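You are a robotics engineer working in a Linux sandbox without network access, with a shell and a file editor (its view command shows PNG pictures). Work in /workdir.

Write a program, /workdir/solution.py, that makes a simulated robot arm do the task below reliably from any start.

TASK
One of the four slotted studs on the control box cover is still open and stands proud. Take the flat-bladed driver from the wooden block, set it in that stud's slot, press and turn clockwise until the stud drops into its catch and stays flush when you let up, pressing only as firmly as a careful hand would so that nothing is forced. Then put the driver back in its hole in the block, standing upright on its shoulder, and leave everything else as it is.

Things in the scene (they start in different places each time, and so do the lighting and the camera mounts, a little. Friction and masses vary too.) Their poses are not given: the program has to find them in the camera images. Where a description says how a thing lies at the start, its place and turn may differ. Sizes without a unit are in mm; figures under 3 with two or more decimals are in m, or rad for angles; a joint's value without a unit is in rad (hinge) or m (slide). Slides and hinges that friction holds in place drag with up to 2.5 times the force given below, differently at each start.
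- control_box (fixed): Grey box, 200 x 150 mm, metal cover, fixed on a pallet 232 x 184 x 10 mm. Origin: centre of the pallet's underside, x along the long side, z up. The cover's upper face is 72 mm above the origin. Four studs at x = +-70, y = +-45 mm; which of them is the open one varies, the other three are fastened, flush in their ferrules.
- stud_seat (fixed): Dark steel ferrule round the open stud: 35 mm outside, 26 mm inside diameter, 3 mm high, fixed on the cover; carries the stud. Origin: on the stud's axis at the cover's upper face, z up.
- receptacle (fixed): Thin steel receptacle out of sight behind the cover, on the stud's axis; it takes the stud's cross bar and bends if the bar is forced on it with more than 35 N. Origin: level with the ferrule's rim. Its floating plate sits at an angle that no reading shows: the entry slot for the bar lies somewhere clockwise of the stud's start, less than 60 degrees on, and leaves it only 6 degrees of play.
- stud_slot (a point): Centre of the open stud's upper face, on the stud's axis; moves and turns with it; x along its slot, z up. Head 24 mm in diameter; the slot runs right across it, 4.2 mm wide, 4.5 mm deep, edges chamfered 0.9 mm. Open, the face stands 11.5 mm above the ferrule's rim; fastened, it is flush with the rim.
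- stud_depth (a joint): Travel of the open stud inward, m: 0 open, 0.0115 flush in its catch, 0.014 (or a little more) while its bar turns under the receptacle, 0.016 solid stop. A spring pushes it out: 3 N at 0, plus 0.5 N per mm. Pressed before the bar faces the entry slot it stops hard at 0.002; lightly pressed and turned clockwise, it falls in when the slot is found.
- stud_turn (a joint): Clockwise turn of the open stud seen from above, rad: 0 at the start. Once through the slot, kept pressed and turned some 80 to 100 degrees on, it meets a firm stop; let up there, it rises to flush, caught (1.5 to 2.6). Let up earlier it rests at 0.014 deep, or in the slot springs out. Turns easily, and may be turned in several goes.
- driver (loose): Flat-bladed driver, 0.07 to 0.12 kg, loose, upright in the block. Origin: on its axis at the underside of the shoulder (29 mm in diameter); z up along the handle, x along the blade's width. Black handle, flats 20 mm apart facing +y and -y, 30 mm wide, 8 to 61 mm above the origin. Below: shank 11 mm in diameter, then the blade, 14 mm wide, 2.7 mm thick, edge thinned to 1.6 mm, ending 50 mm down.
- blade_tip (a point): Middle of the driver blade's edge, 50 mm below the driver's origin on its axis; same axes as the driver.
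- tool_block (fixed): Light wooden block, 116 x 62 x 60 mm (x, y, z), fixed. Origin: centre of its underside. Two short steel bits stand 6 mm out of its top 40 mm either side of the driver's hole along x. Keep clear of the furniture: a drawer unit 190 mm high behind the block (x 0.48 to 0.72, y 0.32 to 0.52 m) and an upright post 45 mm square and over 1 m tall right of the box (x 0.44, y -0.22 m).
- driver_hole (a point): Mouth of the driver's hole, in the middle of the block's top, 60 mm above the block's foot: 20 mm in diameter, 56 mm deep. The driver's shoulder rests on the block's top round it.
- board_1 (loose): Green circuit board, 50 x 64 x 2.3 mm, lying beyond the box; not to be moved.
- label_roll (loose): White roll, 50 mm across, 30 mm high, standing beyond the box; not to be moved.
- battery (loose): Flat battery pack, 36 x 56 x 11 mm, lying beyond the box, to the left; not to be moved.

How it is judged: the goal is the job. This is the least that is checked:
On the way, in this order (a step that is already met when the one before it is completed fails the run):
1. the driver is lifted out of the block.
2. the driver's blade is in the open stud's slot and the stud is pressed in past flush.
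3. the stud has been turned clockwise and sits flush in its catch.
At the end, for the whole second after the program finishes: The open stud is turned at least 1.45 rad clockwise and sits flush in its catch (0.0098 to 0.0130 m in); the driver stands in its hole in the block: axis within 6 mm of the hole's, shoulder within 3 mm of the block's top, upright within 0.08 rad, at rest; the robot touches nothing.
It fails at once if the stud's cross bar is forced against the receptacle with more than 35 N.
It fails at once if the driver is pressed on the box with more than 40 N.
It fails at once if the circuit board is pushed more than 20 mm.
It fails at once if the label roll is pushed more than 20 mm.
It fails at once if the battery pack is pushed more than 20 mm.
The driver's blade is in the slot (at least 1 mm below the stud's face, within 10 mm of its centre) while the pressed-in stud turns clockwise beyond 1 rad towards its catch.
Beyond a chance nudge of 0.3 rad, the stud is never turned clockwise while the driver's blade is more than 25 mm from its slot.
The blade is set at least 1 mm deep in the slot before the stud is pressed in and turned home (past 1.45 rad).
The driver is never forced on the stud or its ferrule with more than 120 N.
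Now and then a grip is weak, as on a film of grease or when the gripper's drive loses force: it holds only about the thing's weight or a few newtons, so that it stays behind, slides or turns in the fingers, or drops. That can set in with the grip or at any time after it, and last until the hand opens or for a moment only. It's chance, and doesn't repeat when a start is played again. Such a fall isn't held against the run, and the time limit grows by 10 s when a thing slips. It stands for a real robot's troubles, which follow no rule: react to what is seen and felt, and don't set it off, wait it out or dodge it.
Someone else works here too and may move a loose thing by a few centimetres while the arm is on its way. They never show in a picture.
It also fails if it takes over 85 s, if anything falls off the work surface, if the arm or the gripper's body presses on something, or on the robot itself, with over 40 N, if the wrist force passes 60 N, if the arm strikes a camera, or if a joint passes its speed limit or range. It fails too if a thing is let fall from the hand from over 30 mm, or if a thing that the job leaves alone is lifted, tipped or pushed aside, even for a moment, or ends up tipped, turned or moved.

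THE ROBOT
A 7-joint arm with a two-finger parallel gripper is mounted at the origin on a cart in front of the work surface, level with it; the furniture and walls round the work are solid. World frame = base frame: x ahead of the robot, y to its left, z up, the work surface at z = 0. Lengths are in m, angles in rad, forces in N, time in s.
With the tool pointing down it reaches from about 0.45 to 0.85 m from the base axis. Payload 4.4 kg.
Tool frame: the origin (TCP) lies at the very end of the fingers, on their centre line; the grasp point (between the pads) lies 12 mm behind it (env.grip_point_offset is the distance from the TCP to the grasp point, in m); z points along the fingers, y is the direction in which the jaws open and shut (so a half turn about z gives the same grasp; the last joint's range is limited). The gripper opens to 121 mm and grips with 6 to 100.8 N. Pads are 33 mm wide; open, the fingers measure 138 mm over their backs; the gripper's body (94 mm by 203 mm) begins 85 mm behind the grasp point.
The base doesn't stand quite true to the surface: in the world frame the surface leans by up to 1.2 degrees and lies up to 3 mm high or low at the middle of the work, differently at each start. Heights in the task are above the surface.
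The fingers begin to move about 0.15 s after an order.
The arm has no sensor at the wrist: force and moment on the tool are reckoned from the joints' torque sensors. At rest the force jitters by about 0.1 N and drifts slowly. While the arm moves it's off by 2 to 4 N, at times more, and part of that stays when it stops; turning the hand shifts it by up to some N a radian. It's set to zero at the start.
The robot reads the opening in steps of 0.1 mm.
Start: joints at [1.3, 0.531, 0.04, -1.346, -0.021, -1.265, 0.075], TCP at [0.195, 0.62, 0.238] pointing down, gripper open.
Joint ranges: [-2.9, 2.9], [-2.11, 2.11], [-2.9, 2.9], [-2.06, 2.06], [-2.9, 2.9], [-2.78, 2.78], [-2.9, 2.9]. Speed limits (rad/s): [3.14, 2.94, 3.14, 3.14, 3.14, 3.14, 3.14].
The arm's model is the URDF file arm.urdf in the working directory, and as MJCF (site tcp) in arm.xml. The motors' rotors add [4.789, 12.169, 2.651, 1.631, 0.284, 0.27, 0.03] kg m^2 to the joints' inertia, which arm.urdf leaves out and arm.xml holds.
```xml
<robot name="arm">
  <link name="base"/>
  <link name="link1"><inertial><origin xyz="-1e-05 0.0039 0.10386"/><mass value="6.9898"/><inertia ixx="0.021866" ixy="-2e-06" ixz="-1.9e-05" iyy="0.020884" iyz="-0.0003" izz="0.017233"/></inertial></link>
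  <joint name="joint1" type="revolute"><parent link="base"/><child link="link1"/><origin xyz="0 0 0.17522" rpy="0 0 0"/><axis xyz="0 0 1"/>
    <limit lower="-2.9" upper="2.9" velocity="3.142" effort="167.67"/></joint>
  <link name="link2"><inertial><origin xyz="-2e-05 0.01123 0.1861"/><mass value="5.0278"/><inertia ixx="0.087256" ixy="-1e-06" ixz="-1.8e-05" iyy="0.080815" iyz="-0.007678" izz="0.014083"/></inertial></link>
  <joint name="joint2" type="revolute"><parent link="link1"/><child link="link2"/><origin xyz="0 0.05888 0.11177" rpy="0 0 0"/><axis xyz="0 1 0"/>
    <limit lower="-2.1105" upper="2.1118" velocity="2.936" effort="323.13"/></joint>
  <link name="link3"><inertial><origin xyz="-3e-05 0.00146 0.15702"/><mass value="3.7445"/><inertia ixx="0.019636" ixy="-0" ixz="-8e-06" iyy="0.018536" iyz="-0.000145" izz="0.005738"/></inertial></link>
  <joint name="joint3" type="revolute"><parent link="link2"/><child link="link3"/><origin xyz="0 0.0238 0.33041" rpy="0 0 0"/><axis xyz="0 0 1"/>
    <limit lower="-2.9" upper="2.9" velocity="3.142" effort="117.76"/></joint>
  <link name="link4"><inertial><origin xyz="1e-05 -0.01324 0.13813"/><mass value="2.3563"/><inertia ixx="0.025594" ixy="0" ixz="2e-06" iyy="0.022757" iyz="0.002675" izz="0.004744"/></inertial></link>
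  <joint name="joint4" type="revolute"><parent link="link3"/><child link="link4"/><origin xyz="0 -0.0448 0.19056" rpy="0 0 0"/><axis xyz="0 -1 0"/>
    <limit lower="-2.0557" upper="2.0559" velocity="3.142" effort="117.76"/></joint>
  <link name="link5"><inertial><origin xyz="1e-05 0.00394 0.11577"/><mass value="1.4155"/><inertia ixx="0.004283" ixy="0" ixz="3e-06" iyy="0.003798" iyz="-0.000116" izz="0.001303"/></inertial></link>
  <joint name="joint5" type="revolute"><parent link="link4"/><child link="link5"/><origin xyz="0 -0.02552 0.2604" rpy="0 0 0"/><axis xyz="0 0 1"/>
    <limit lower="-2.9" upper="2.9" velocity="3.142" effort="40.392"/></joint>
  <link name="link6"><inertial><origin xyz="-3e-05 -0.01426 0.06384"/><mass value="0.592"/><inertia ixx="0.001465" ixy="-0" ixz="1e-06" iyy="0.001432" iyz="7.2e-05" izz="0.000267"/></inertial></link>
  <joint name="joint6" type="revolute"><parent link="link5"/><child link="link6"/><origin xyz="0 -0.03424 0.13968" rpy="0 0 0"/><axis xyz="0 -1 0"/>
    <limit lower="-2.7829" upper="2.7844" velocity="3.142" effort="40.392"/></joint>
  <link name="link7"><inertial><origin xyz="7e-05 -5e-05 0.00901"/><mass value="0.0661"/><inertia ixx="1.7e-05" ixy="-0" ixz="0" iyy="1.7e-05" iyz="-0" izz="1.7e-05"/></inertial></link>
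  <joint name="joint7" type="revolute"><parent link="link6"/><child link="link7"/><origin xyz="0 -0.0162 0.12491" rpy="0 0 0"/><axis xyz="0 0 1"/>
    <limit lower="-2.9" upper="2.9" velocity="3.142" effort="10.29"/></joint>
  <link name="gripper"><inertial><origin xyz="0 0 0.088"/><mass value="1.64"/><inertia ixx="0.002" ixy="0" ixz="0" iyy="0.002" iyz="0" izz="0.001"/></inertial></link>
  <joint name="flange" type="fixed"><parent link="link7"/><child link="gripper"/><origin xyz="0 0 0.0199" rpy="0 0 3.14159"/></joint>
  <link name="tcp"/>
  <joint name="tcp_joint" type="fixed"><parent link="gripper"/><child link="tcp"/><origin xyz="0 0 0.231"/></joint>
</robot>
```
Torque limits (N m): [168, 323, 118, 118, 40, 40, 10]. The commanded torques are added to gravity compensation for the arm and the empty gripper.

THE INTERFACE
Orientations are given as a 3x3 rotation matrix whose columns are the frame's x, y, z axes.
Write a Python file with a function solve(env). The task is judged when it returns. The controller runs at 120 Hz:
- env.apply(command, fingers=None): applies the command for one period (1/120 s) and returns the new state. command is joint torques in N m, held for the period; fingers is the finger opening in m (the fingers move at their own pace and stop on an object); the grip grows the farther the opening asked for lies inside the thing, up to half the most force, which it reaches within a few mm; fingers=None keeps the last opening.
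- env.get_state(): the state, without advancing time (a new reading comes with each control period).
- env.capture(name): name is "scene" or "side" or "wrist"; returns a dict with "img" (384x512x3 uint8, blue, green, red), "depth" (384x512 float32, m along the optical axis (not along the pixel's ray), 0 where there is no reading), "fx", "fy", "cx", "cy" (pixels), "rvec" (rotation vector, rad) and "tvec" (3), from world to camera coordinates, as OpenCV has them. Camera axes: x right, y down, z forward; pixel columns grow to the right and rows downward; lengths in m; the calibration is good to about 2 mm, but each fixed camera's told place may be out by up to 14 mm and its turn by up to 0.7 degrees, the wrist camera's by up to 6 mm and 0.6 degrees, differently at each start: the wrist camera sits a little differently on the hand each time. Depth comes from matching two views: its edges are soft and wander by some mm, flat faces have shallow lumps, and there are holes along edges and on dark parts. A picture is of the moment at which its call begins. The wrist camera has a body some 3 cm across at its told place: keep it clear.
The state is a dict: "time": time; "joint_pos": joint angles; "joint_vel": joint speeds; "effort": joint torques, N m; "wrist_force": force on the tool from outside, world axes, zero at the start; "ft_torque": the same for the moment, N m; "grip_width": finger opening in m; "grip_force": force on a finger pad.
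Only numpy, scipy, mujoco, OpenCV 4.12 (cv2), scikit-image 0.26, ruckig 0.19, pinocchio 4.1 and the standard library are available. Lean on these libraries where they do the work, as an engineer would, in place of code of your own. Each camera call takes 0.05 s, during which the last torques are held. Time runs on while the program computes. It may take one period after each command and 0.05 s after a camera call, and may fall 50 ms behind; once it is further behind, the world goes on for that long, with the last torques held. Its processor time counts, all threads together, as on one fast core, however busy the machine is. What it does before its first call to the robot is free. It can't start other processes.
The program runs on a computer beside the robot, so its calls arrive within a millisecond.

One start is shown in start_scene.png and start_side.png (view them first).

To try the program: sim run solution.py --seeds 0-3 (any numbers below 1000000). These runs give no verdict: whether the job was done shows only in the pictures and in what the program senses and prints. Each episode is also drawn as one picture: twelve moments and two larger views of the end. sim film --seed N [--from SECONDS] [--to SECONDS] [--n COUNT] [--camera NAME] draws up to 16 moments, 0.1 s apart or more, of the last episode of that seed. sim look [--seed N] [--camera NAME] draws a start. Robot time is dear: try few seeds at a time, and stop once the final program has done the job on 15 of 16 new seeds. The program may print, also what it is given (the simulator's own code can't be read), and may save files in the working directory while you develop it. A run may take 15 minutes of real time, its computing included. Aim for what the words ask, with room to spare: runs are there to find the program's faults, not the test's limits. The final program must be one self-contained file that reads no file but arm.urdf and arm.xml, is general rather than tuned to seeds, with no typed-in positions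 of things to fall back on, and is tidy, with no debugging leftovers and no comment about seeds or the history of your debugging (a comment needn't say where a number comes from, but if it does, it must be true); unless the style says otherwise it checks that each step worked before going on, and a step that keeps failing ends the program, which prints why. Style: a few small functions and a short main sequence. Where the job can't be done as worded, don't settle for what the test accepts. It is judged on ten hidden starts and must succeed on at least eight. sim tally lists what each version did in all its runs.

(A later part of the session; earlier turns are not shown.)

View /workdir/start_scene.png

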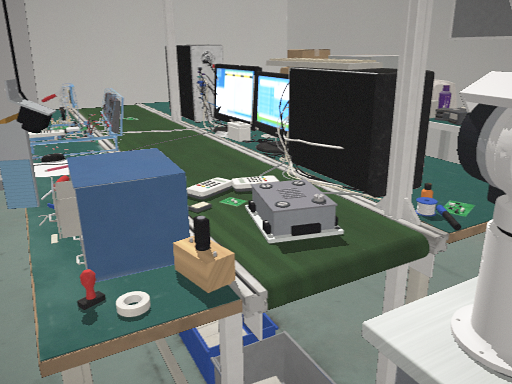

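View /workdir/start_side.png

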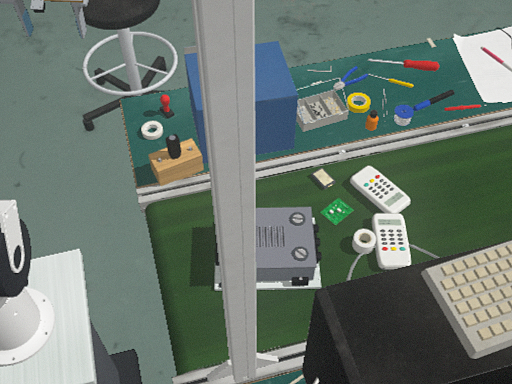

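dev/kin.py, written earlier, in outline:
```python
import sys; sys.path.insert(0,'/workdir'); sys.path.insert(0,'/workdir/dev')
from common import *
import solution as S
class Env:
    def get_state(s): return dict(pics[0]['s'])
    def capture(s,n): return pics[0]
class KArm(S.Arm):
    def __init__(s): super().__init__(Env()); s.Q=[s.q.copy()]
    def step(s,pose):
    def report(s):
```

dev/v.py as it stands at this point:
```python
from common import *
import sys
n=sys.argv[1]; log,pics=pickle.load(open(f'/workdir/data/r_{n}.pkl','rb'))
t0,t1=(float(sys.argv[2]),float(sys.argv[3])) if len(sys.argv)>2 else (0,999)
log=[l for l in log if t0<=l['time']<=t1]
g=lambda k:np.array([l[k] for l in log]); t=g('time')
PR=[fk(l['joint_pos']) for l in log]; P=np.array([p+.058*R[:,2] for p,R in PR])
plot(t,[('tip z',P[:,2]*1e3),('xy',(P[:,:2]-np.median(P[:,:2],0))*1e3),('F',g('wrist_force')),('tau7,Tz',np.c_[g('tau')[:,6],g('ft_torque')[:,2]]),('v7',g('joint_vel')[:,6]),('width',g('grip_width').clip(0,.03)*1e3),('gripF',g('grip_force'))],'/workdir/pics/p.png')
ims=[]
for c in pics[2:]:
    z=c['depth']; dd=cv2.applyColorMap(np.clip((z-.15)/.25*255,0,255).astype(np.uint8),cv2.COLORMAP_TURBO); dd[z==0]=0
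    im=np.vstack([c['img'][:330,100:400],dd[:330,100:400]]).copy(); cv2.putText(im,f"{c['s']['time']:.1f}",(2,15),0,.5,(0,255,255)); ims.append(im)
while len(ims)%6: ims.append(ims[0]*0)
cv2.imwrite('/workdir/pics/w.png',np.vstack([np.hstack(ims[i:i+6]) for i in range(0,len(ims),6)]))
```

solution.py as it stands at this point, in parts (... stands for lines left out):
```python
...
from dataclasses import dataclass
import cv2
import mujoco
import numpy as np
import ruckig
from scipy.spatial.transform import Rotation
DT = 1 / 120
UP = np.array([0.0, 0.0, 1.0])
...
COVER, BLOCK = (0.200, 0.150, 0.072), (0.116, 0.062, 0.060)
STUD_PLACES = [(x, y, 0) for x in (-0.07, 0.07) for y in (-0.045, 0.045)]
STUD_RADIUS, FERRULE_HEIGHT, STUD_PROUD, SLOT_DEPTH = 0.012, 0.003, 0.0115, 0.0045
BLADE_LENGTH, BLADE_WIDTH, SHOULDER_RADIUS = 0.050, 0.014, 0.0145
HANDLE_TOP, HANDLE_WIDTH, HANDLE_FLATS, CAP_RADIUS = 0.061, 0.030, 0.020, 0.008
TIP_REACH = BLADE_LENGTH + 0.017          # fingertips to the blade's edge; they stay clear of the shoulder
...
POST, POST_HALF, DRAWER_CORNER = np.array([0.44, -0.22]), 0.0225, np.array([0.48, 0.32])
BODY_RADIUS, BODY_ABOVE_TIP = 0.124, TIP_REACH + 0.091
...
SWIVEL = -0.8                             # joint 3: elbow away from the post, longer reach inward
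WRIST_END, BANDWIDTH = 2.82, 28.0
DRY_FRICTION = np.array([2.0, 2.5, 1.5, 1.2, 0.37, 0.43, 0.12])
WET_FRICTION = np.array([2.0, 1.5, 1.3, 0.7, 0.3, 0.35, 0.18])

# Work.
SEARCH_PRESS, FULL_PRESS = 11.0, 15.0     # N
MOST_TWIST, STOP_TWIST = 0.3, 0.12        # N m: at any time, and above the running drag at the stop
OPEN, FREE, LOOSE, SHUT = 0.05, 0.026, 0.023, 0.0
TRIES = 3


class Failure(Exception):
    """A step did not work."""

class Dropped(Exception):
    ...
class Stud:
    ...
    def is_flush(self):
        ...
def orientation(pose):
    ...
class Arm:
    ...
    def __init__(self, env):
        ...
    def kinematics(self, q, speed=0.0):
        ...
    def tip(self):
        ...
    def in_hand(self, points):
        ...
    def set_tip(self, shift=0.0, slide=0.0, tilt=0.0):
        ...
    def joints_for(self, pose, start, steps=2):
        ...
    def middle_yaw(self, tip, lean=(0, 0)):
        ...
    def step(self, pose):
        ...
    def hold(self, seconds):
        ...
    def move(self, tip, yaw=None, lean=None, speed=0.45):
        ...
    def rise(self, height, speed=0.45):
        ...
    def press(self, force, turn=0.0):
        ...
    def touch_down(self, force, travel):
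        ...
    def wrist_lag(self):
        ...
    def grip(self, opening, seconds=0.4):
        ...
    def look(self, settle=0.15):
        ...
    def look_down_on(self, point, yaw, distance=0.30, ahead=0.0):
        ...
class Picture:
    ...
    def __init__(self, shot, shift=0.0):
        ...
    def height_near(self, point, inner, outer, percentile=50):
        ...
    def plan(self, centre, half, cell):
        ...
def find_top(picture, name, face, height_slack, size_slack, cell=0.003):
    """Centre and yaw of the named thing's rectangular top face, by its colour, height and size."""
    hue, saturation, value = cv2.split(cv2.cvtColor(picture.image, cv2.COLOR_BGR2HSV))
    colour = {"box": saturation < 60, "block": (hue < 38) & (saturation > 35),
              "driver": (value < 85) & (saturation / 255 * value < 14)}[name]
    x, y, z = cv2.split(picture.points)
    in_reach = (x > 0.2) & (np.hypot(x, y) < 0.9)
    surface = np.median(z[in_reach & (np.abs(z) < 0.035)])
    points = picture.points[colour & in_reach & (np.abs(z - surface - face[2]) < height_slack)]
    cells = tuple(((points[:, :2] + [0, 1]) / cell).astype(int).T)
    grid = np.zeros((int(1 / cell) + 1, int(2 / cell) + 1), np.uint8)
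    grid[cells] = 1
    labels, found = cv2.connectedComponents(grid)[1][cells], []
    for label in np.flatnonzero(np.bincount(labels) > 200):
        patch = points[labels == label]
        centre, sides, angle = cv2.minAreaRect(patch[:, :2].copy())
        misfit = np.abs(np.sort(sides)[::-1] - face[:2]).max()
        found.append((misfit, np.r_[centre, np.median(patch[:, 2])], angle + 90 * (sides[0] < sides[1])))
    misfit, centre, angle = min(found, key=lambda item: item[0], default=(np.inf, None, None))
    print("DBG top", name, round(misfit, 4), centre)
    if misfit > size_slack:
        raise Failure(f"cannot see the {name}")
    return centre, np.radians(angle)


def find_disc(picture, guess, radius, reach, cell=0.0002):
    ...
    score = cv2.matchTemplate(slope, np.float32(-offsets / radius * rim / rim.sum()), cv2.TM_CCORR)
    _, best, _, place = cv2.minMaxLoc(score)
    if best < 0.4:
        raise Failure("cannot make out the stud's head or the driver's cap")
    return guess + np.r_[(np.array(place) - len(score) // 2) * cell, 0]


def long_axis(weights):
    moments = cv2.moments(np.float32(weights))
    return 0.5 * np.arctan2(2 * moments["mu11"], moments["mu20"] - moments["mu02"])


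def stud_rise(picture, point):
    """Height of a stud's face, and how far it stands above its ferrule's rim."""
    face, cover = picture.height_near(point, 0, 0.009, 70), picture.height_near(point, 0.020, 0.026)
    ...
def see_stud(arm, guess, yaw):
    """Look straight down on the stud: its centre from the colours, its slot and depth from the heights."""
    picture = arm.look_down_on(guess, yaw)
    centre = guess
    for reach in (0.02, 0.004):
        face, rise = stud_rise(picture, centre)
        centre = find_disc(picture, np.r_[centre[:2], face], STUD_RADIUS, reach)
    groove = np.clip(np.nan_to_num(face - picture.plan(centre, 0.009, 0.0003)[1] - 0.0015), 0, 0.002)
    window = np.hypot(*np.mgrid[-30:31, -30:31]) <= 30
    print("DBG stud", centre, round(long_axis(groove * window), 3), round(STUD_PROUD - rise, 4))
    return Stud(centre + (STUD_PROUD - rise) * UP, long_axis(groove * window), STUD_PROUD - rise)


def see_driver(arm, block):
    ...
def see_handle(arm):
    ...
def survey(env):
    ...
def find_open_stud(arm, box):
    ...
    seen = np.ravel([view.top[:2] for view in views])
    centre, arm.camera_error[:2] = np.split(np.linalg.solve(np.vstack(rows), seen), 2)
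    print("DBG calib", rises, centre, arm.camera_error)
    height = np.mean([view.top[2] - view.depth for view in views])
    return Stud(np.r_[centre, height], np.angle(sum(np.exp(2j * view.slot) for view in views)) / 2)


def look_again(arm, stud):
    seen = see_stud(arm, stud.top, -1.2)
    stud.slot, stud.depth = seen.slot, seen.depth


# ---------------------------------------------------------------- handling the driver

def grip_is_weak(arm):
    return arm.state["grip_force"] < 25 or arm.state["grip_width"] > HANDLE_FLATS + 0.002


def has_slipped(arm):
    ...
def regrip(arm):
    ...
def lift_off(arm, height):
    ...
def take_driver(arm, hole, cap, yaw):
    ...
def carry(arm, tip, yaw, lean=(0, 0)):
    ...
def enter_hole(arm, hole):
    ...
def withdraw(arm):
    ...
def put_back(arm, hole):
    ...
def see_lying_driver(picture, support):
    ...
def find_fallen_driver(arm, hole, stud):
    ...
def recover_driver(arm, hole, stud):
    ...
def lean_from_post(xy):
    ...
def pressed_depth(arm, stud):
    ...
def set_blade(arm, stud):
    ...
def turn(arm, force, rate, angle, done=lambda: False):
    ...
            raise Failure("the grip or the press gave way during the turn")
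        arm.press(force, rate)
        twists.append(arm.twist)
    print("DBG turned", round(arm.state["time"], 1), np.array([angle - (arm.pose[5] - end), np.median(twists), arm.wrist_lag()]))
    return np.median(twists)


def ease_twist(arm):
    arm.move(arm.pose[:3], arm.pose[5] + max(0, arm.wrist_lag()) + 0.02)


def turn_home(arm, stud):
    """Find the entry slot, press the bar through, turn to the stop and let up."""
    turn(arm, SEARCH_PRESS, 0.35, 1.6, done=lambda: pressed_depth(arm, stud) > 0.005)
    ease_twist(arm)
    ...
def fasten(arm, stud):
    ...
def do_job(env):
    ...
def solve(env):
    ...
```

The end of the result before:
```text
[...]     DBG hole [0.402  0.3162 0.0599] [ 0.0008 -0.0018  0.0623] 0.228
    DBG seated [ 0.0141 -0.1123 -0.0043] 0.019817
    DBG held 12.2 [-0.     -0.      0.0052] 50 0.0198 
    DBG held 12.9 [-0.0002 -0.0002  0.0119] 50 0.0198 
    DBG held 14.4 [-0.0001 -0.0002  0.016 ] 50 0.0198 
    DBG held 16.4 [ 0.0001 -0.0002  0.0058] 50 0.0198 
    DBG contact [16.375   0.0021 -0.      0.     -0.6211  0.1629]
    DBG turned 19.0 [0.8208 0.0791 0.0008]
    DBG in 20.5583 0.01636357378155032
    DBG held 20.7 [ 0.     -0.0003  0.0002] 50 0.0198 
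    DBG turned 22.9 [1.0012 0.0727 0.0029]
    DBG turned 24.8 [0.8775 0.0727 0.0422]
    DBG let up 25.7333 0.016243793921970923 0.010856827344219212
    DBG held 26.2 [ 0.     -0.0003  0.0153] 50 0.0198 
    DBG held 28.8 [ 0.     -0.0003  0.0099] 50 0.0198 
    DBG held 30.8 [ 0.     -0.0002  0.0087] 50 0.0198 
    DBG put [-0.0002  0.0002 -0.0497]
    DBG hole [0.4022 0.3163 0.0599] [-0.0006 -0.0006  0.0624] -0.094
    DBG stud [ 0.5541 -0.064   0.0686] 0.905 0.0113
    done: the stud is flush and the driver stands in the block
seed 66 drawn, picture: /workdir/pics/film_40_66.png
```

```bash
cd /workdir; python3 - <<'E'
import sys; sys.path.insert(0,'dev')
from kin import *
ims=[]
for n in (97,58,66,33,4):
    log,P=pickle.load(open(f'data/r_{n}.pkl','rb')); c=[c for c in P if .015<c['s']['grip_width']<.022][0]
    ims.append(cv2.resize(cv2.convertScaleAbs(c['img'][180:320,190:300],alpha=1.6),None,fx=3,fy=3,interpolation=cv2.INTER_CUBIC))
    p,R=fk(c['s']['joint_pos']); print(n,'tcp z',p[2],c['s']['wrist_force'])
    o=P[2]; q,Rq=fk(o['s']['joint_pos']); X=(cloud(o)[o['depth']>0]-q)@Rq; b=X[(X[:,2]<-.1)&(abs(X[:,1])<.03)]; print('   body seen',np.median(b,0), 'finger end',np.percentile(X[(X[:,2]<.02)&(X[:,2]>-.08)][:,2],[90,97]))
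cv2.imwrite('pics/z.png',np.hstack(ims))
E
cd dev; python3 v.py 97 8 14
```

View /workdir/pics/z.png

View /workdir/pics/p.png

```text
97 tcp z 0.07787998750162503 [-3.3975 -0.5758  1.7908]
   body seen [ 0.0288  0.0001 -0.1329] finger end [-0.0128 -0.0035]
58 tcp z 0.0797463210875011 [-5.1827  3.5926  5.7311]
   body seen [ 0.0318  0.0001 -0.1363] finger end [-0.015  -0.0067]
66 tcp z 0.07702785398565701 [ 0.3453 -0.1369  4.3775]
   body seen [ 0.029   0.0001 -0.1332] finger end [-0.0134 -0.0047]
33 tcp z 0.07928329784741803 [-0.5099 -0.1168  2.5895]
   body seen [ 0.0344 -0.0002 -0.1386] finger end [-0.0146 -0.0061]
4 tcp z 0.07660149422783596 [1.0763 3.7782 3.9617]
   body seen [ 0.0301  0.0002 -0.1333] finger end [-0.011  -0.0023]
```

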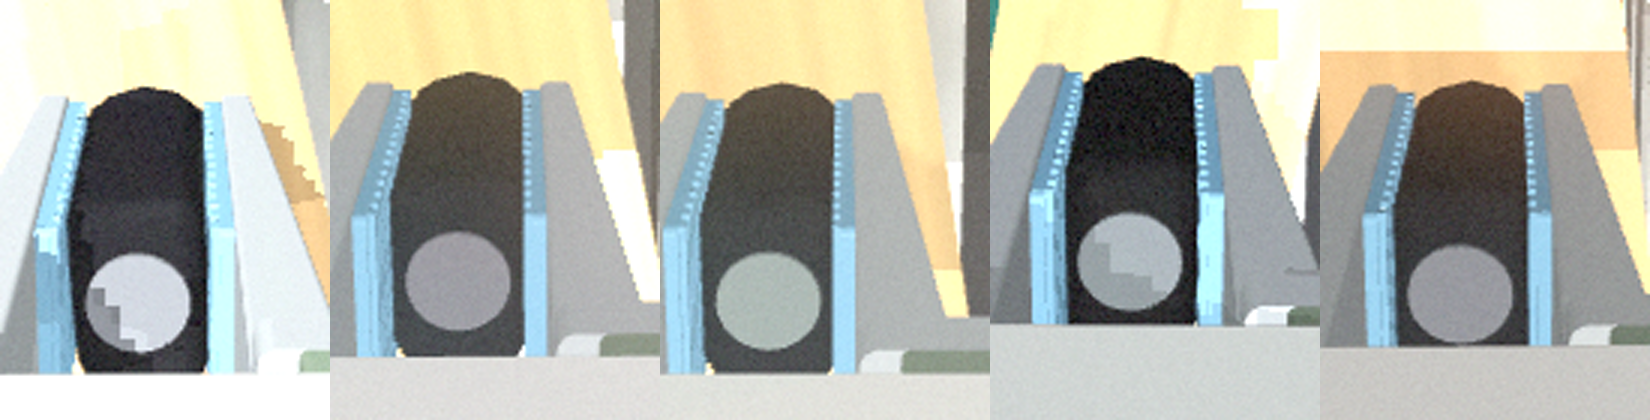

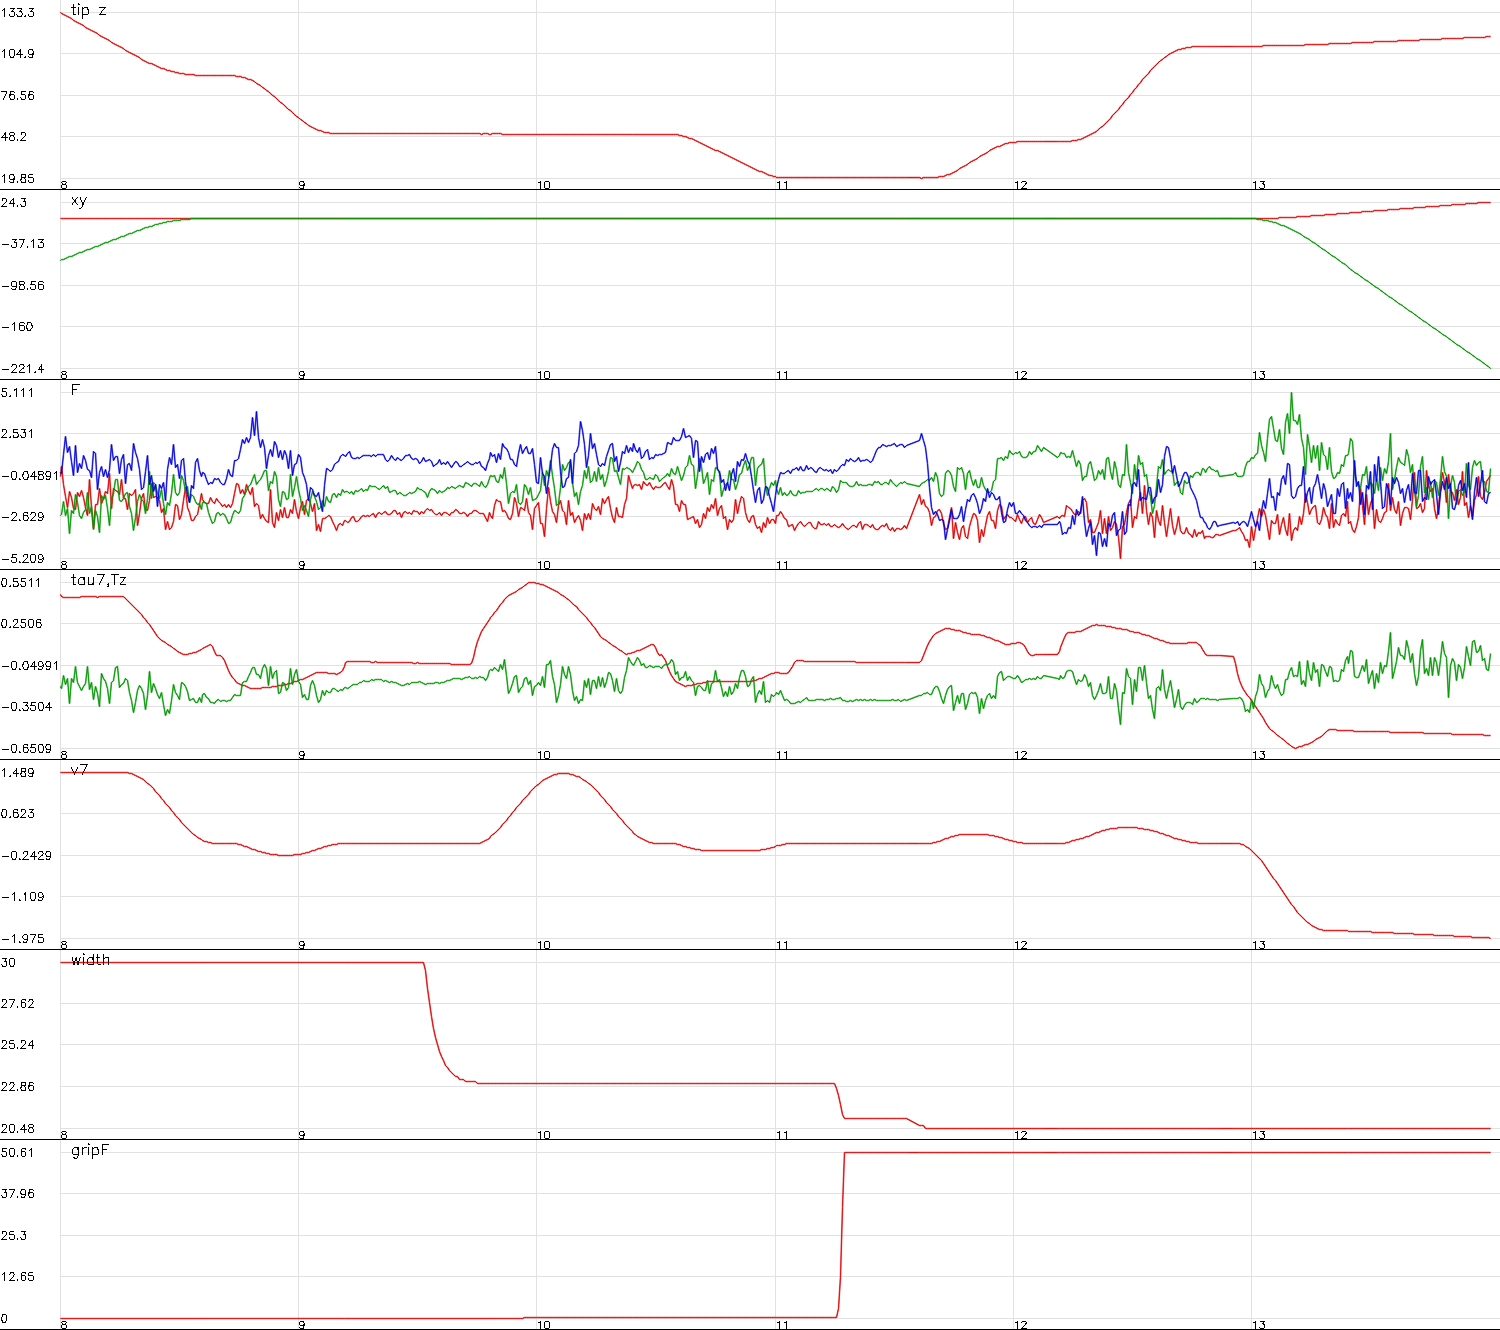

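```bash
cd /workdir; python3 - <<'E'
s=open('dev/main.py').read()
def rep(a,b):
    global s
    assert s.count(a)==1,(a,s.count(a)); s=s.replace(a,b)
rep("0.05, 0.026, 0.023, 0.0","0.05, 0.026, 0.022, 0.0")
rep("clears it\n","clears it\n    arm.grip(FREE, 0.3)\n")
rep(' or arm.state["grip_width"] > HANDLE_FLATS + 0.002','')
rep('''def look_again(arm, stud):
''','''def look_again(arm, stud):
    """Bring the stud's slot and depth up to date."""
''')
rep('''def ease_twist(arm):
''','''def ease_twist(arm):
    """Turn back until the blade no longer twists the stud."""
''')
rep('''def long_axis(weights):
''','''def long_axis(weights):
    """Direction in which a patch is longest."""
''')
open('dev/main.py','w').write(s)
open('solution.py','w').write(''.join(l for l in s.splitlines(True) if 'print("DBG' not in l))
E
python3 -m pyflakes solution.py 2>/dev/null; awk 'length>115' solution.py; wc -l solution.py; sed -n '195,700p' solution.py
```

```text
636 solution.py

    def look_down_on(self, point, yaw, distance=0.30, ahead=0.0):
        """Take a picture with the camera straight above the point, or a little ahead of it."""
        axes, self.swivel = orientation([0, 0, 0, 0, 0, yaw]), SWIVEL
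        self.move(point + distance * UP - axes @ (self.camera_place - [ahead, 0, 0]), yaw, (0, 0))
        return self.look()


# ---------------------------------------------------------------- seeing

class Picture:
    """A colour and depth picture with its points in the world frame."""

    def __init__(self, shot, shift=0.0):
        self.image, depth = shot["img"], shot["depth"]
        self.lens = np.array([[shot["fx"], 0, shot["cx"]], [0, shot["fy"], shot["cy"]], [0, 0, 1]])
        self.axes = cv2.Rodrigues(np.asarray(shot["rvec"]))[0].T
        self.origin = shift - self.axes @ shot["tvec"]
        rows, columns = np.indices(depth.shape, np.float32)
        rays = np.dstack([columns * depth, rows * depth, depth])
        self.points = cv2.transform(rays, np.c_[self.axes @ np.linalg.inv(self.lens), self.origin])
        self.points[depth < 0.15] = np.nan        # no reading, or the gripper's body

    def height_near(self, point, inner, outer, percentile=50):
        """Height of what is seen in a ring round the point, at roughly its level; NaN if nothing is."""
        x, y, z = cv2.split(self.points)
        distance = np.hypot(x - point[0], y - point[1])
        heights = z[(distance >= inner) & (distance < outer) & (np.abs(z - point[2]) < 0.025)]
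        return np.percentile(heights, percentile) if len(heights) > 10 else np.nan

    def plan(self, centre, half, cell):
        """Brightness and height resampled on a level square: x along columns, y along rows."""
        corner = centre - [half, half, 0] - self.origin
        warp = self.lens @ self.axes.T @ np.c_[[cell, 0, 0], [0, cell, 0], corner]
        size = (2 * round(half / cell) + 1,) * 2
        grey = cv2.cvtColor(self.image, cv2.COLOR_BGR2GRAY).astype(np.float32)
        return (cv2.warpPerspective(grey, warp, size, flags=cv2.WARP_INVERSE_MAP | cv2.INTER_LINEAR),
                cv2.warpPerspective(self.points[..., 2], warp, size, flags=cv2.WARP_INVERSE_MAP))


def find_top(picture, name, face, height_slack, size_slack, cell=0.003):
    """Centre and yaw of the named thing's rectangular top face, by its colour, height and size."""
    hue, saturation, value = cv2.split(cv2.cvtColor(picture.image, cv2.COLOR_BGR2HSV))
    colour = {"box": saturation < 60, "block": (hue < 38) & (saturation > 35),
              "driver": (value < 85) & (saturation / 255 * value < 14)}[name]
    x, y, z = cv2.split(picture.points)
    in_reach = (x > 0.2) & (np.hypot(x, y) < 0.9)
    surface = np.median(z[in_reach & (np.abs(z) < 0.035)])
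    points = picture.points[colour & in_reach & (np.abs(z - surface - face[2]) < height_slack)]
    cells = tuple(((points[:, :2] + [0, 1]) / cell).astype(int).T)
    grid = np.zeros((int(1 / cell) + 1, int(2 / cell) + 1), np.uint8)
    grid[cells] = 1
    labels, found = cv2.connectedComponents(grid)[1][cells], []
    for label in np.flatnonzero(np.bincount(labels) > 200):
        patch = points[labels == label]
        centre, sides, angle = cv2.minAreaRect(patch[:, :2].copy())
        misfit = np.abs(np.sort(sides)[::-1] - face[:2]).max()
        found.append((misfit, np.r_[centre, np.median(patch[:, 2])], angle + 90 * (sides[0] < sides[1])))
    misfit, centre, angle = min(found, key=lambda item: item[0], default=(np.inf, None, None))
    if misfit > size_slack:
        raise Failure(f"cannot see the {name}")
    return centre, np.radians(angle)


def find_disc(picture, guess, radius, reach, cell=0.0002):
    """Centre of a level disc that is brighter than what surrounds it."""
    grey = cv2.GaussianBlur(np.log(picture.plan(guess, radius + reach, cell)[0] + 10), (0, 0), 2)
    slope = np.dstack(np.gradient(grey)[::-1])
    slope /= np.linalg.norm(slope, axis=2, keepdims=True) + 0.02
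    span = round(radius / cell) + 3
    offsets = np.dstack(np.mgrid[-span:span + 1, -span:span + 1][::-1]) * cell
    rim = np.exp(-((np.linalg.norm(offsets, axis=2, keepdims=True) - radius) / (2 * cell)) ** 2)
    score = cv2.matchTemplate(slope, np.float32(-offsets / radius * rim / rim.sum()), cv2.TM_CCORR)
    _, best, _, place = cv2.minMaxLoc(score)
    if best < 0.4:
        raise Failure("cannot make out the stud's head or the driver's cap")
    return guess + np.r_[(np.array(place) - len(score) // 2) * cell, 0]


def long_axis(weights):
    """Direction in which a patch is longest."""
    moments = cv2.moments(np.float32(weights))
    return 0.5 * np.arctan2(2 * moments["mu11"], moments["mu20"] - moments["mu02"])


def stud_rise(picture, point):
    """Height of a stud's face, and how far it stands above its ferrule's rim."""
    face, cover = picture.height_near(point, 0, 0.009, 70), picture.height_near(point, 0.020, 0.026)
    if np.isnan(face - cover):
        raise Failure("a stud is hidden from the camera")
    return face, face - cover - FERRULE_HEIGHT


def see_stud(arm, guess, yaw):
    """Look straight down on the stud: its centre from the colours, its slot and depth from the heights."""
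    picture = arm.look_down_on(guess, yaw)
    centre = guess
    for reach in (0.02, 0.004):
        face, rise = stud_rise(picture, centre)
        centre = find_disc(picture, np.r_[centre[:2], face], STUD_RADIUS, reach)
    groove = np.clip(np.nan_to_num(face - picture.plan(centre, 0.009, 0.0003)[1] - 0.0015), 0, 0.002)
    window = np.hypot(*np.mgrid[-30:31, -30:31]) <= 30
    return Stud(centre + (STUD_PROUD - rise) * UP, long_axis(groove * window), STUD_PROUD - rise)


def see_driver(arm, block):
    """Mouth of the hole, and the top and yaw of the handle standing in it."""
    picture = arm.look_down_on(block + HANDLE_TOP * UP, np.pi / 2)
    hole, _ = find_top(picture, "block", BLOCK, 0.015, 0.015, 0.002)
    height = picture.height_near(hole + HANDLE_TOP * UP, 0, 0.007)
    if not abs(height - hole[2] - HANDLE_TOP) < 0.004:
        raise Failure("the driver is not standing in the block")
    cap = find_disc(picture, np.r_[hole[:2], height], CAP_RADIUS, 0.01)
    grey, heights = picture.plan(cap, 0.024, 0.0005)
    handle = np.where(np.isnan(heights), grey < 60, heights > height - 0.012)
    return hole, cap, long_axis(handle)


def see_handle(arm):
    """Shift, slide and tilt of the driver in the hand, from the handle's top and its side facing the camera."""
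    points = arm.in_hand(arm.look(0.05).points[150:330, 190:310].reshape(-1, 3))
    points = points[np.all(np.abs(points - [0, 0, -0.08]) < [0.04, 0.005, 0.06], axis=1)]
    top = np.percentile(points[:, 2], 15) if len(points) else 0.0
    upper, lower = (points[np.abs(points[:, 2] - top - level) < 0.006] for level in (0.016, 0.034))
    if arm.state["grip_width"] < 0.8 * HANDLE_FLATS or min(len(upper), len(lower)) < 10:
        raise Dropped("the driver is not in the hand")
    upper, lower = np.median(upper, axis=0), np.median(lower, axis=0)
    return np.array([upper[0], top, np.arctan2(lower[0] - upper[0], lower[2] - upper[2])])


def survey(env):
    """Rough places of the box's cover and the block's top, from the scene camera."""
    picture = Picture(env.capture("scene"))
    return [np.r_[find_top(picture, name, face, 0.025, 0.08, 0.007)[0][:2], face[2]]
            for name, face in (("box", COVER), ("block", BLOCK))]


def find_open_stud(arm, box):
    """Pick the proud stud. Seeing it at two yaws also gives the wrist camera's offset on the hand."""
    picture = arm.look_down_on(box, -np.pi / 2, distance=0.40, ahead=0.06)
    box, yaw = find_top(picture, "box", COVER, 0.012, 0.03)
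    places = box + Rotation.from_euler("z", yaw).apply(STUD_PLACES)
    faces, rises = np.transpose([stud_rise(picture, place) for place in places])
    if rises.max() < STUD_PROUD / 2:
        raise Failure("no stud stands proud")
    guess, views, rows = np.r_[places[rises.argmax(), :2], faces[rises.argmax()]], [], []
    arm.fingers = OPEN
    for yaw in (-2.4, -1.0):
        views.append(see_stud(arm, guess, yaw))
        rows.append(np.c_[np.eye(2), -arm.tip()[1][:2, :2]])
    seen = np.ravel([view.top[:2] for view in views])
    centre, arm.camera_error[:2] = np.split(np.linalg.solve(np.vstack(rows), seen), 2)
    height = np.mean([view.top[2] - view.depth for view in views])
    return Stud(np.r_[centre, height], np.angle(sum(np.exp(2j * view.slot) for view in views)) / 2)


def look_again(arm, stud):
    """Bring the stud's slot and depth up to date."""
    seen = see_stud(arm, stud.top, -1.2)
    stud.slot, stud.depth = seen.slot, seen.depth


# ---------------------------------------------------------------- handling the driver

def grip_is_weak(arm):
    return arm.state["grip_force"] < 25


def has_slipped(arm):
    """Tell whether the driver has moved in the hand since the last look, and allow for it."""
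    handle = see_handle(arm)
    moved = np.any(np.abs(handle - arm.last_handle) > [0.0015, 0.001, 0.05])
    arm.last_handle, change = handle, handle - arm.handle_at_grip
    shift, slide, tilt = change * (np.abs(change) > [0.0015, 0, 0.05])
    lever = BLADE_LENGTH + HANDLE_TOP - 0.016
    arm.set_tip(shift + lever * np.sin(tilt), slide - lever * (1 - np.cos(tilt)), tilt)
    return moved or grip_is_weak(arm)


def regrip(arm):
    """Stand the driver in the hole or slot below it, let go, and grip it at the usual height again."""
    print(f"the driver slipped; gripping it again at {arm.state['time']:.1f} s")
    if not arm.touch_down(6.0, 0.06):
        raise Dropped("nothing carries the slipping driver")
    arm.rise(0.002)
    has_slipped(arm)
    tip, lean = arm.pose[:3] - 0.001 * UP, arm.pose[3:5]
    arm.grip(FREE, 0.5)
    arm.set_tip()
    arm.move(tip, lean=lean, speed=0.06)
    arm.grip(SHUT)
    has_slipped(arm)


def lift_off(arm, height):
    """Raise the tip to this height, making sure that the driver comes along."""
    for _ in range(TRIES):
        arm.rise(height - arm.pose[2], 0.1)
        if not has_slipped(arm):
            arm.twist_limit = None
            return
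        regrip(arm)
    raise Failure("the driver keeps slipping from the fingers")


def take_driver(arm, hole, cap, yaw):
    """Grip the handle by its flats and lift the driver out of the block."""
    arm.move(cap + (0.025 - TIP_REACH) * UP, yaw)
    arm.rise(-0.04)
    arm.grip(LOOSE, 0.5)
    arm.move(arm.pose[:3], 0.0)           # square to the drawer unit, so that the gripper's body clears it
    arm.grip(FREE, 0.3)
    arm.move(np.r_[cap[:2], hole[2] - BLADE_LENGTH], speed=0.08)
    arm.grip(SHUT)
    arm.handle_at_grip = arm.last_handle = see_handle(arm)
    lift_off(arm, hole[2] - 0.025)
    arm.rise(0.065)
    has_slipped(arm)


def carry(arm, tip, yaw, lean=(0, 0)):
    """Take the driver there, round the drawer unit's corner if the straight way is too near it."""
    way = np.linspace(arm.pose[:2], tip[:2])
    if np.linalg.norm(np.minimum(way - DRAWER_CORNER, 0), axis=1).min() < 0.055:
        arm.move(np.r_[DRAWER_CORNER - [0.05, 0.07], max(tip[2], arm.pose[2])], 0.0, (0, 0))
    arm.move(tip, yaw, lean)


def enter_hole(arm, hole):
    """Feel the blade into the mouth of the hole."""
    for shift in (0, 0.003, -0.003, 0.006, -0.006):
        arm.move(hole + 0.004 * UP + shift * orientation(arm.pose)[:, 0])
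        if not arm.touch_down(9.0, 0.013):
            return
        arm.move(np.r_[arm.pose[:2], hole[2] + 0.004])
    raise Failure("the blade keeps missing the hole")


def withdraw(arm):
    """Open the fingers and rise clear of the driver."""
    arm.grip(OPEN, 0.3)
    arm.twist_limit = None
    arm.set_tip()
    arm.rise(max(0.0, 0.14 - arm.pose[2]))


def put_back(arm, hole):
    """Stand the driver on its shoulder in the hole and let go."""
    arm.swivel = SWIVEL
    carry(arm, hole + 0.04 * UP, 0.0)
    has_slipped(arm)
    arm.move(hole + 0.004 * UP, lean=(0, 0))
    enter_hole(arm, hole)
    has_slipped(arm)
    arm.move(np.r_[arm.pose[:2], hole[2] - BLADE_LENGTH + 0.004], speed=0.08)
    if not arm.touch_down(6.0, 0.06):
        raise Failure("the driver's shoulder did not meet the block")
    arm.rise(0.001)
    arm.grip(FREE)
    arm.rise(0.005)
    withdraw(arm)


def see_lying_driver(picture, support):
    """Middle of the handle of a driver lying on something this high, and the heading of its blade."""
    middle, yaw = find_top(picture, "driver", (HANDLE_TOP, HANDLE_WIDTH, support + 0.028), 0.017, 0.012)
    for heading in (yaw, yaw + np.pi):
        shank = picture.height_near(middle + 0.046 * orientation([0, 0, 0, 0, 0, heading])[:, 0], 0, 0.004)
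        if abs(shank - middle[2] + 0.004) < 0.009:
            return middle, heading
    raise Failure("cannot see the driver's shank")


def find_fallen_driver(arm, hole, stud):
    """Search the way between block and stud, and check that the hand has room where the driver lies."""
    for spot in np.linspace(hole, stud.top, 3):
        picture = arm.look_down_on(spot, -np.pi / 2, distance=0.42, ahead=0.06)
        for support in (0.0, COVER[2]):
            try:
                middle, heading = see_lying_driver(picture, support)
            except Failure:
                continue
            axes = orientation([0, 0, 0, 0, 0, heading])
            x, y, below = ((picture.points.reshape(-1, 3) - middle) @ axes).T
            by_fingers = (np.abs(x) < 0.02) & (np.abs(np.abs(y) - 0.032) < 0.008) & (np.abs(below + 0.04) < 0.04)
            body = middle + np.mgrid[-0.055:0.055:5j, -0.11:0.11:9j, 0:1].reshape(3, -1).T @ axes.T
            by_furniture = (body[:, :2] > DRAWER_CORNER).all(axis=1).any() or lean_from_post(middle[:2]).any()
            if by_furniture or by_fingers.sum() > 40:
                raise Failure("the fallen driver lies too close to something to be gripped")
            return middle, heading
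    raise Failure("the fallen driver is not in sight")


def recover_driver(arm, hole, stud):
    """Pick up a fallen driver from above and, with the hand level, stand it in its hole."""
    withdraw(arm)
    try:
        see_driver(arm, hole)
        return                            # it fell back into its hole
    except Failure:
        middle, heading = find_fallen_driver(arm, hole, stud)
    arm.set_tip(slide=-TIP_REACH)
    arm.swivel = 1.5 * SWIVEL
    yaw = arm.middle_yaw(middle + 0.1 * UP)
    yaw += np.clip(np.angle(np.exp(1j * (heading - yaw))), -2.7, 2.7)
    arm.move(np.r_[middle[:2], 0.22], yaw)
    arm.move(middle)
    if not arm.touch_down(6.0, 0.04):
        raise Failure("the fingers did not find what the driver lies on")
    arm.rise(0.002)
    arm.grip(SHUT, 0.7)
    arm.twist_limit = None
    arm.rise(0.22 - arm.pose[2])
    arm.swivel = 0.0
    arm.move(np.r_[hole[:2], 0.22], 2.3)  # from here the level hand reaches in over the bench's free corner
    if arm.state["grip_width"] < 0.8 * HANDLE_FLATS:
        raise Failure("the fallen driver slipped from the fingers")
    arm.set_tip(BLADE_LENGTH + HANDLE_TOP / 2, 0.002 - SHOULDER_RADIUS - TIP_REACH, np.pi / 2)
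    arm.move(hole + 0.08 * UP, lean=(0, 0))
    enter_hole(arm, hole)
    arm.rise(hole[2] - BLADE_LENGTH + 0.015 - arm.pose[2], 0.04)
    arm.grip(OPEN, 0.6)
    arm.twist_limit = None
    arm.set_tip(slide=-TIP_REACH)
    arm.rise(0.22 - arm.pose[2])
    arm.swivel = SWIVEL
    arm.move(arm.pose[:3], lean=(0, 0))
    arm.set_tip()


# ---------------------------------------------------------------- fastening

def lean_from_post(xy):
    """Tilt of the driver that lets the gripper's body swing past the post."""
    away = xy - np.clip(xy, POST - POST_HALF, POST + POST_HALF)
    gap = np.linalg.norm(away)
    return np.array([-away[1], away[0]]) / gap * max(0, BODY_RADIUS - gap) / BODY_ABOVE_TIP


def pressed_depth(arm, stud):
    """How far in the stud is, given that the blade's lower corner is on the slot's floor."""
    tip, axes = arm.tip()
    return stud.top[2] - SLOT_DEPTH - tip[2] + abs(axes[2, 0]) * BLADE_WIDTH / 2


def set_blade(arm, stud):
    """Lower the blade into the slot, the way round that leaves the wrist most room to turn."""
    face, lean = stud.top - stud.depth * UP, lean_from_post(stud.top[:2])
    middle = arm.middle_yaw(face, lean)
    yaw = stud.slot + np.pi * np.floor((middle + WRIST_END - stud.slot) / np.pi)
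    arm.swivel -= np.clip((middle - yaw + 0.15) / 0.6, 0, 0.6)    # the elbow lends the wrist some range
    carry(arm, stud.top + 0.025 * UP, yaw, lean)
    has_slipped(arm)
    arm.move(face + 0.003 * UP, yaw, lean)
    for _ in range(TRIES):
        touched, slipped = arm.touch_down(8.0, 0.06), has_slipped(arm)
        if not touched or not -0.0012 < pressed_depth(arm, stud) - stud.depth < 0.005:
            raise Failure("the blade missed the slot")
        if not slipped:
            return
        regrip(arm)
    raise Failure("the driver keeps slipping in the fingers")


def turn(arm, force, rate, angle, done=lambda: False):
    """Press and turn until done, stalled, or the angle or the wrist's range is used up; gives the drag."""
    end, deadline, twists = arm.pose[5] - angle, arm.state["time"] + angle / rate + 3, [0.0]
    while not done() and arm.pose[5] > end and arm.q[6] < WRIST_END and arm.wrist_lag() < 0.04:
        if grip_is_weak(arm) or arm.state["time"] > deadline:
            raise Failure("the grip or the press gave way during the turn")
        arm.press(force, rate)
        twists.append(arm.twist)
    return np.median(twists)


def ease_twist(arm):
    """Turn back until the blade no longer twists the stud."""
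    arm.move(arm.pose[:3], arm.pose[5] + max(0, arm.wrist_lag()) + 0.02)


def turn_home(arm, stud):
    """Find the entry slot, press the bar through, turn to the stop and let up."""
    turn(arm, SEARCH_PRESS, 0.35, 1.6, done=lambda: pressed_depth(arm, stud) > 0.005)
    ease_twist(arm)
    arm.touch_down(FULL_PRESS + 2, 0.018)
    if has_slipped(arm) or pressed_depth(arm, stud) < 0.0135:
        raise Failure("the stud did not go in")
    arm.twist_limit = min(MOST_TWIST, turn(arm, FULL_PRESS, 0.45, 1.0) + STOP_TWIST)
    turn(arm, FULL_PRESS, 0.45, 1.3)
    ease_twist(arm)
    bottom = pressed_depth(arm, stud)
    arm.rise(0.006, 0.02)
    arm.touch_down(5.0, 0.007)
    if not 0.004 < bottom - pressed_depth(arm, stud) < 0.007:
        raise Failure("the stud did not settle flush in its catch")
    stud.depth = STUD_PROUD


def fasten(arm, stud):
    """Fasten the stud, in several goes if need be, and take the blade out of its slot."""
    for _ in range(TRIES):
        try:
            set_blade(arm, stud)
            turn_home(arm, stud)
        except Failure as why:
            print(why)
            ease_twist(arm)
        lift_off(arm, stud.top[2] + (-0.004 if stud.is_flush() else 0.001))
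        arm.move(stud.top + 0.02 * UP)
        if not stud.is_flush():
            look_again(arm, stud)
        if stud.is_flush():
            return
    raise Failure("the stud could not be fastened")


def do_job(env):
    arm = Arm(env)
    box, block = survey(env)
    stud = find_open_stud(arm, box)
    for _ in range(TRIES):
        hole, cap, yaw = see_driver(arm, block)
        try:
            take_driver(arm, hole, cap, yaw)
            fasten(arm, stud)
            put_back(arm, hole)
        except Dropped as why:
            print(why)
            recover_driver(arm, hole, stud)
        see_driver(arm, block)
        look_again(arm, stud)
        if stud.is_flush():
            return
    raise Failure("the stud is still not flush")


def solve(env):
    try:
        do_job(env)
        print("done: the stud is flush and the driver stands in the block")
    except Failure as why:
        print("stopped:", why)
```

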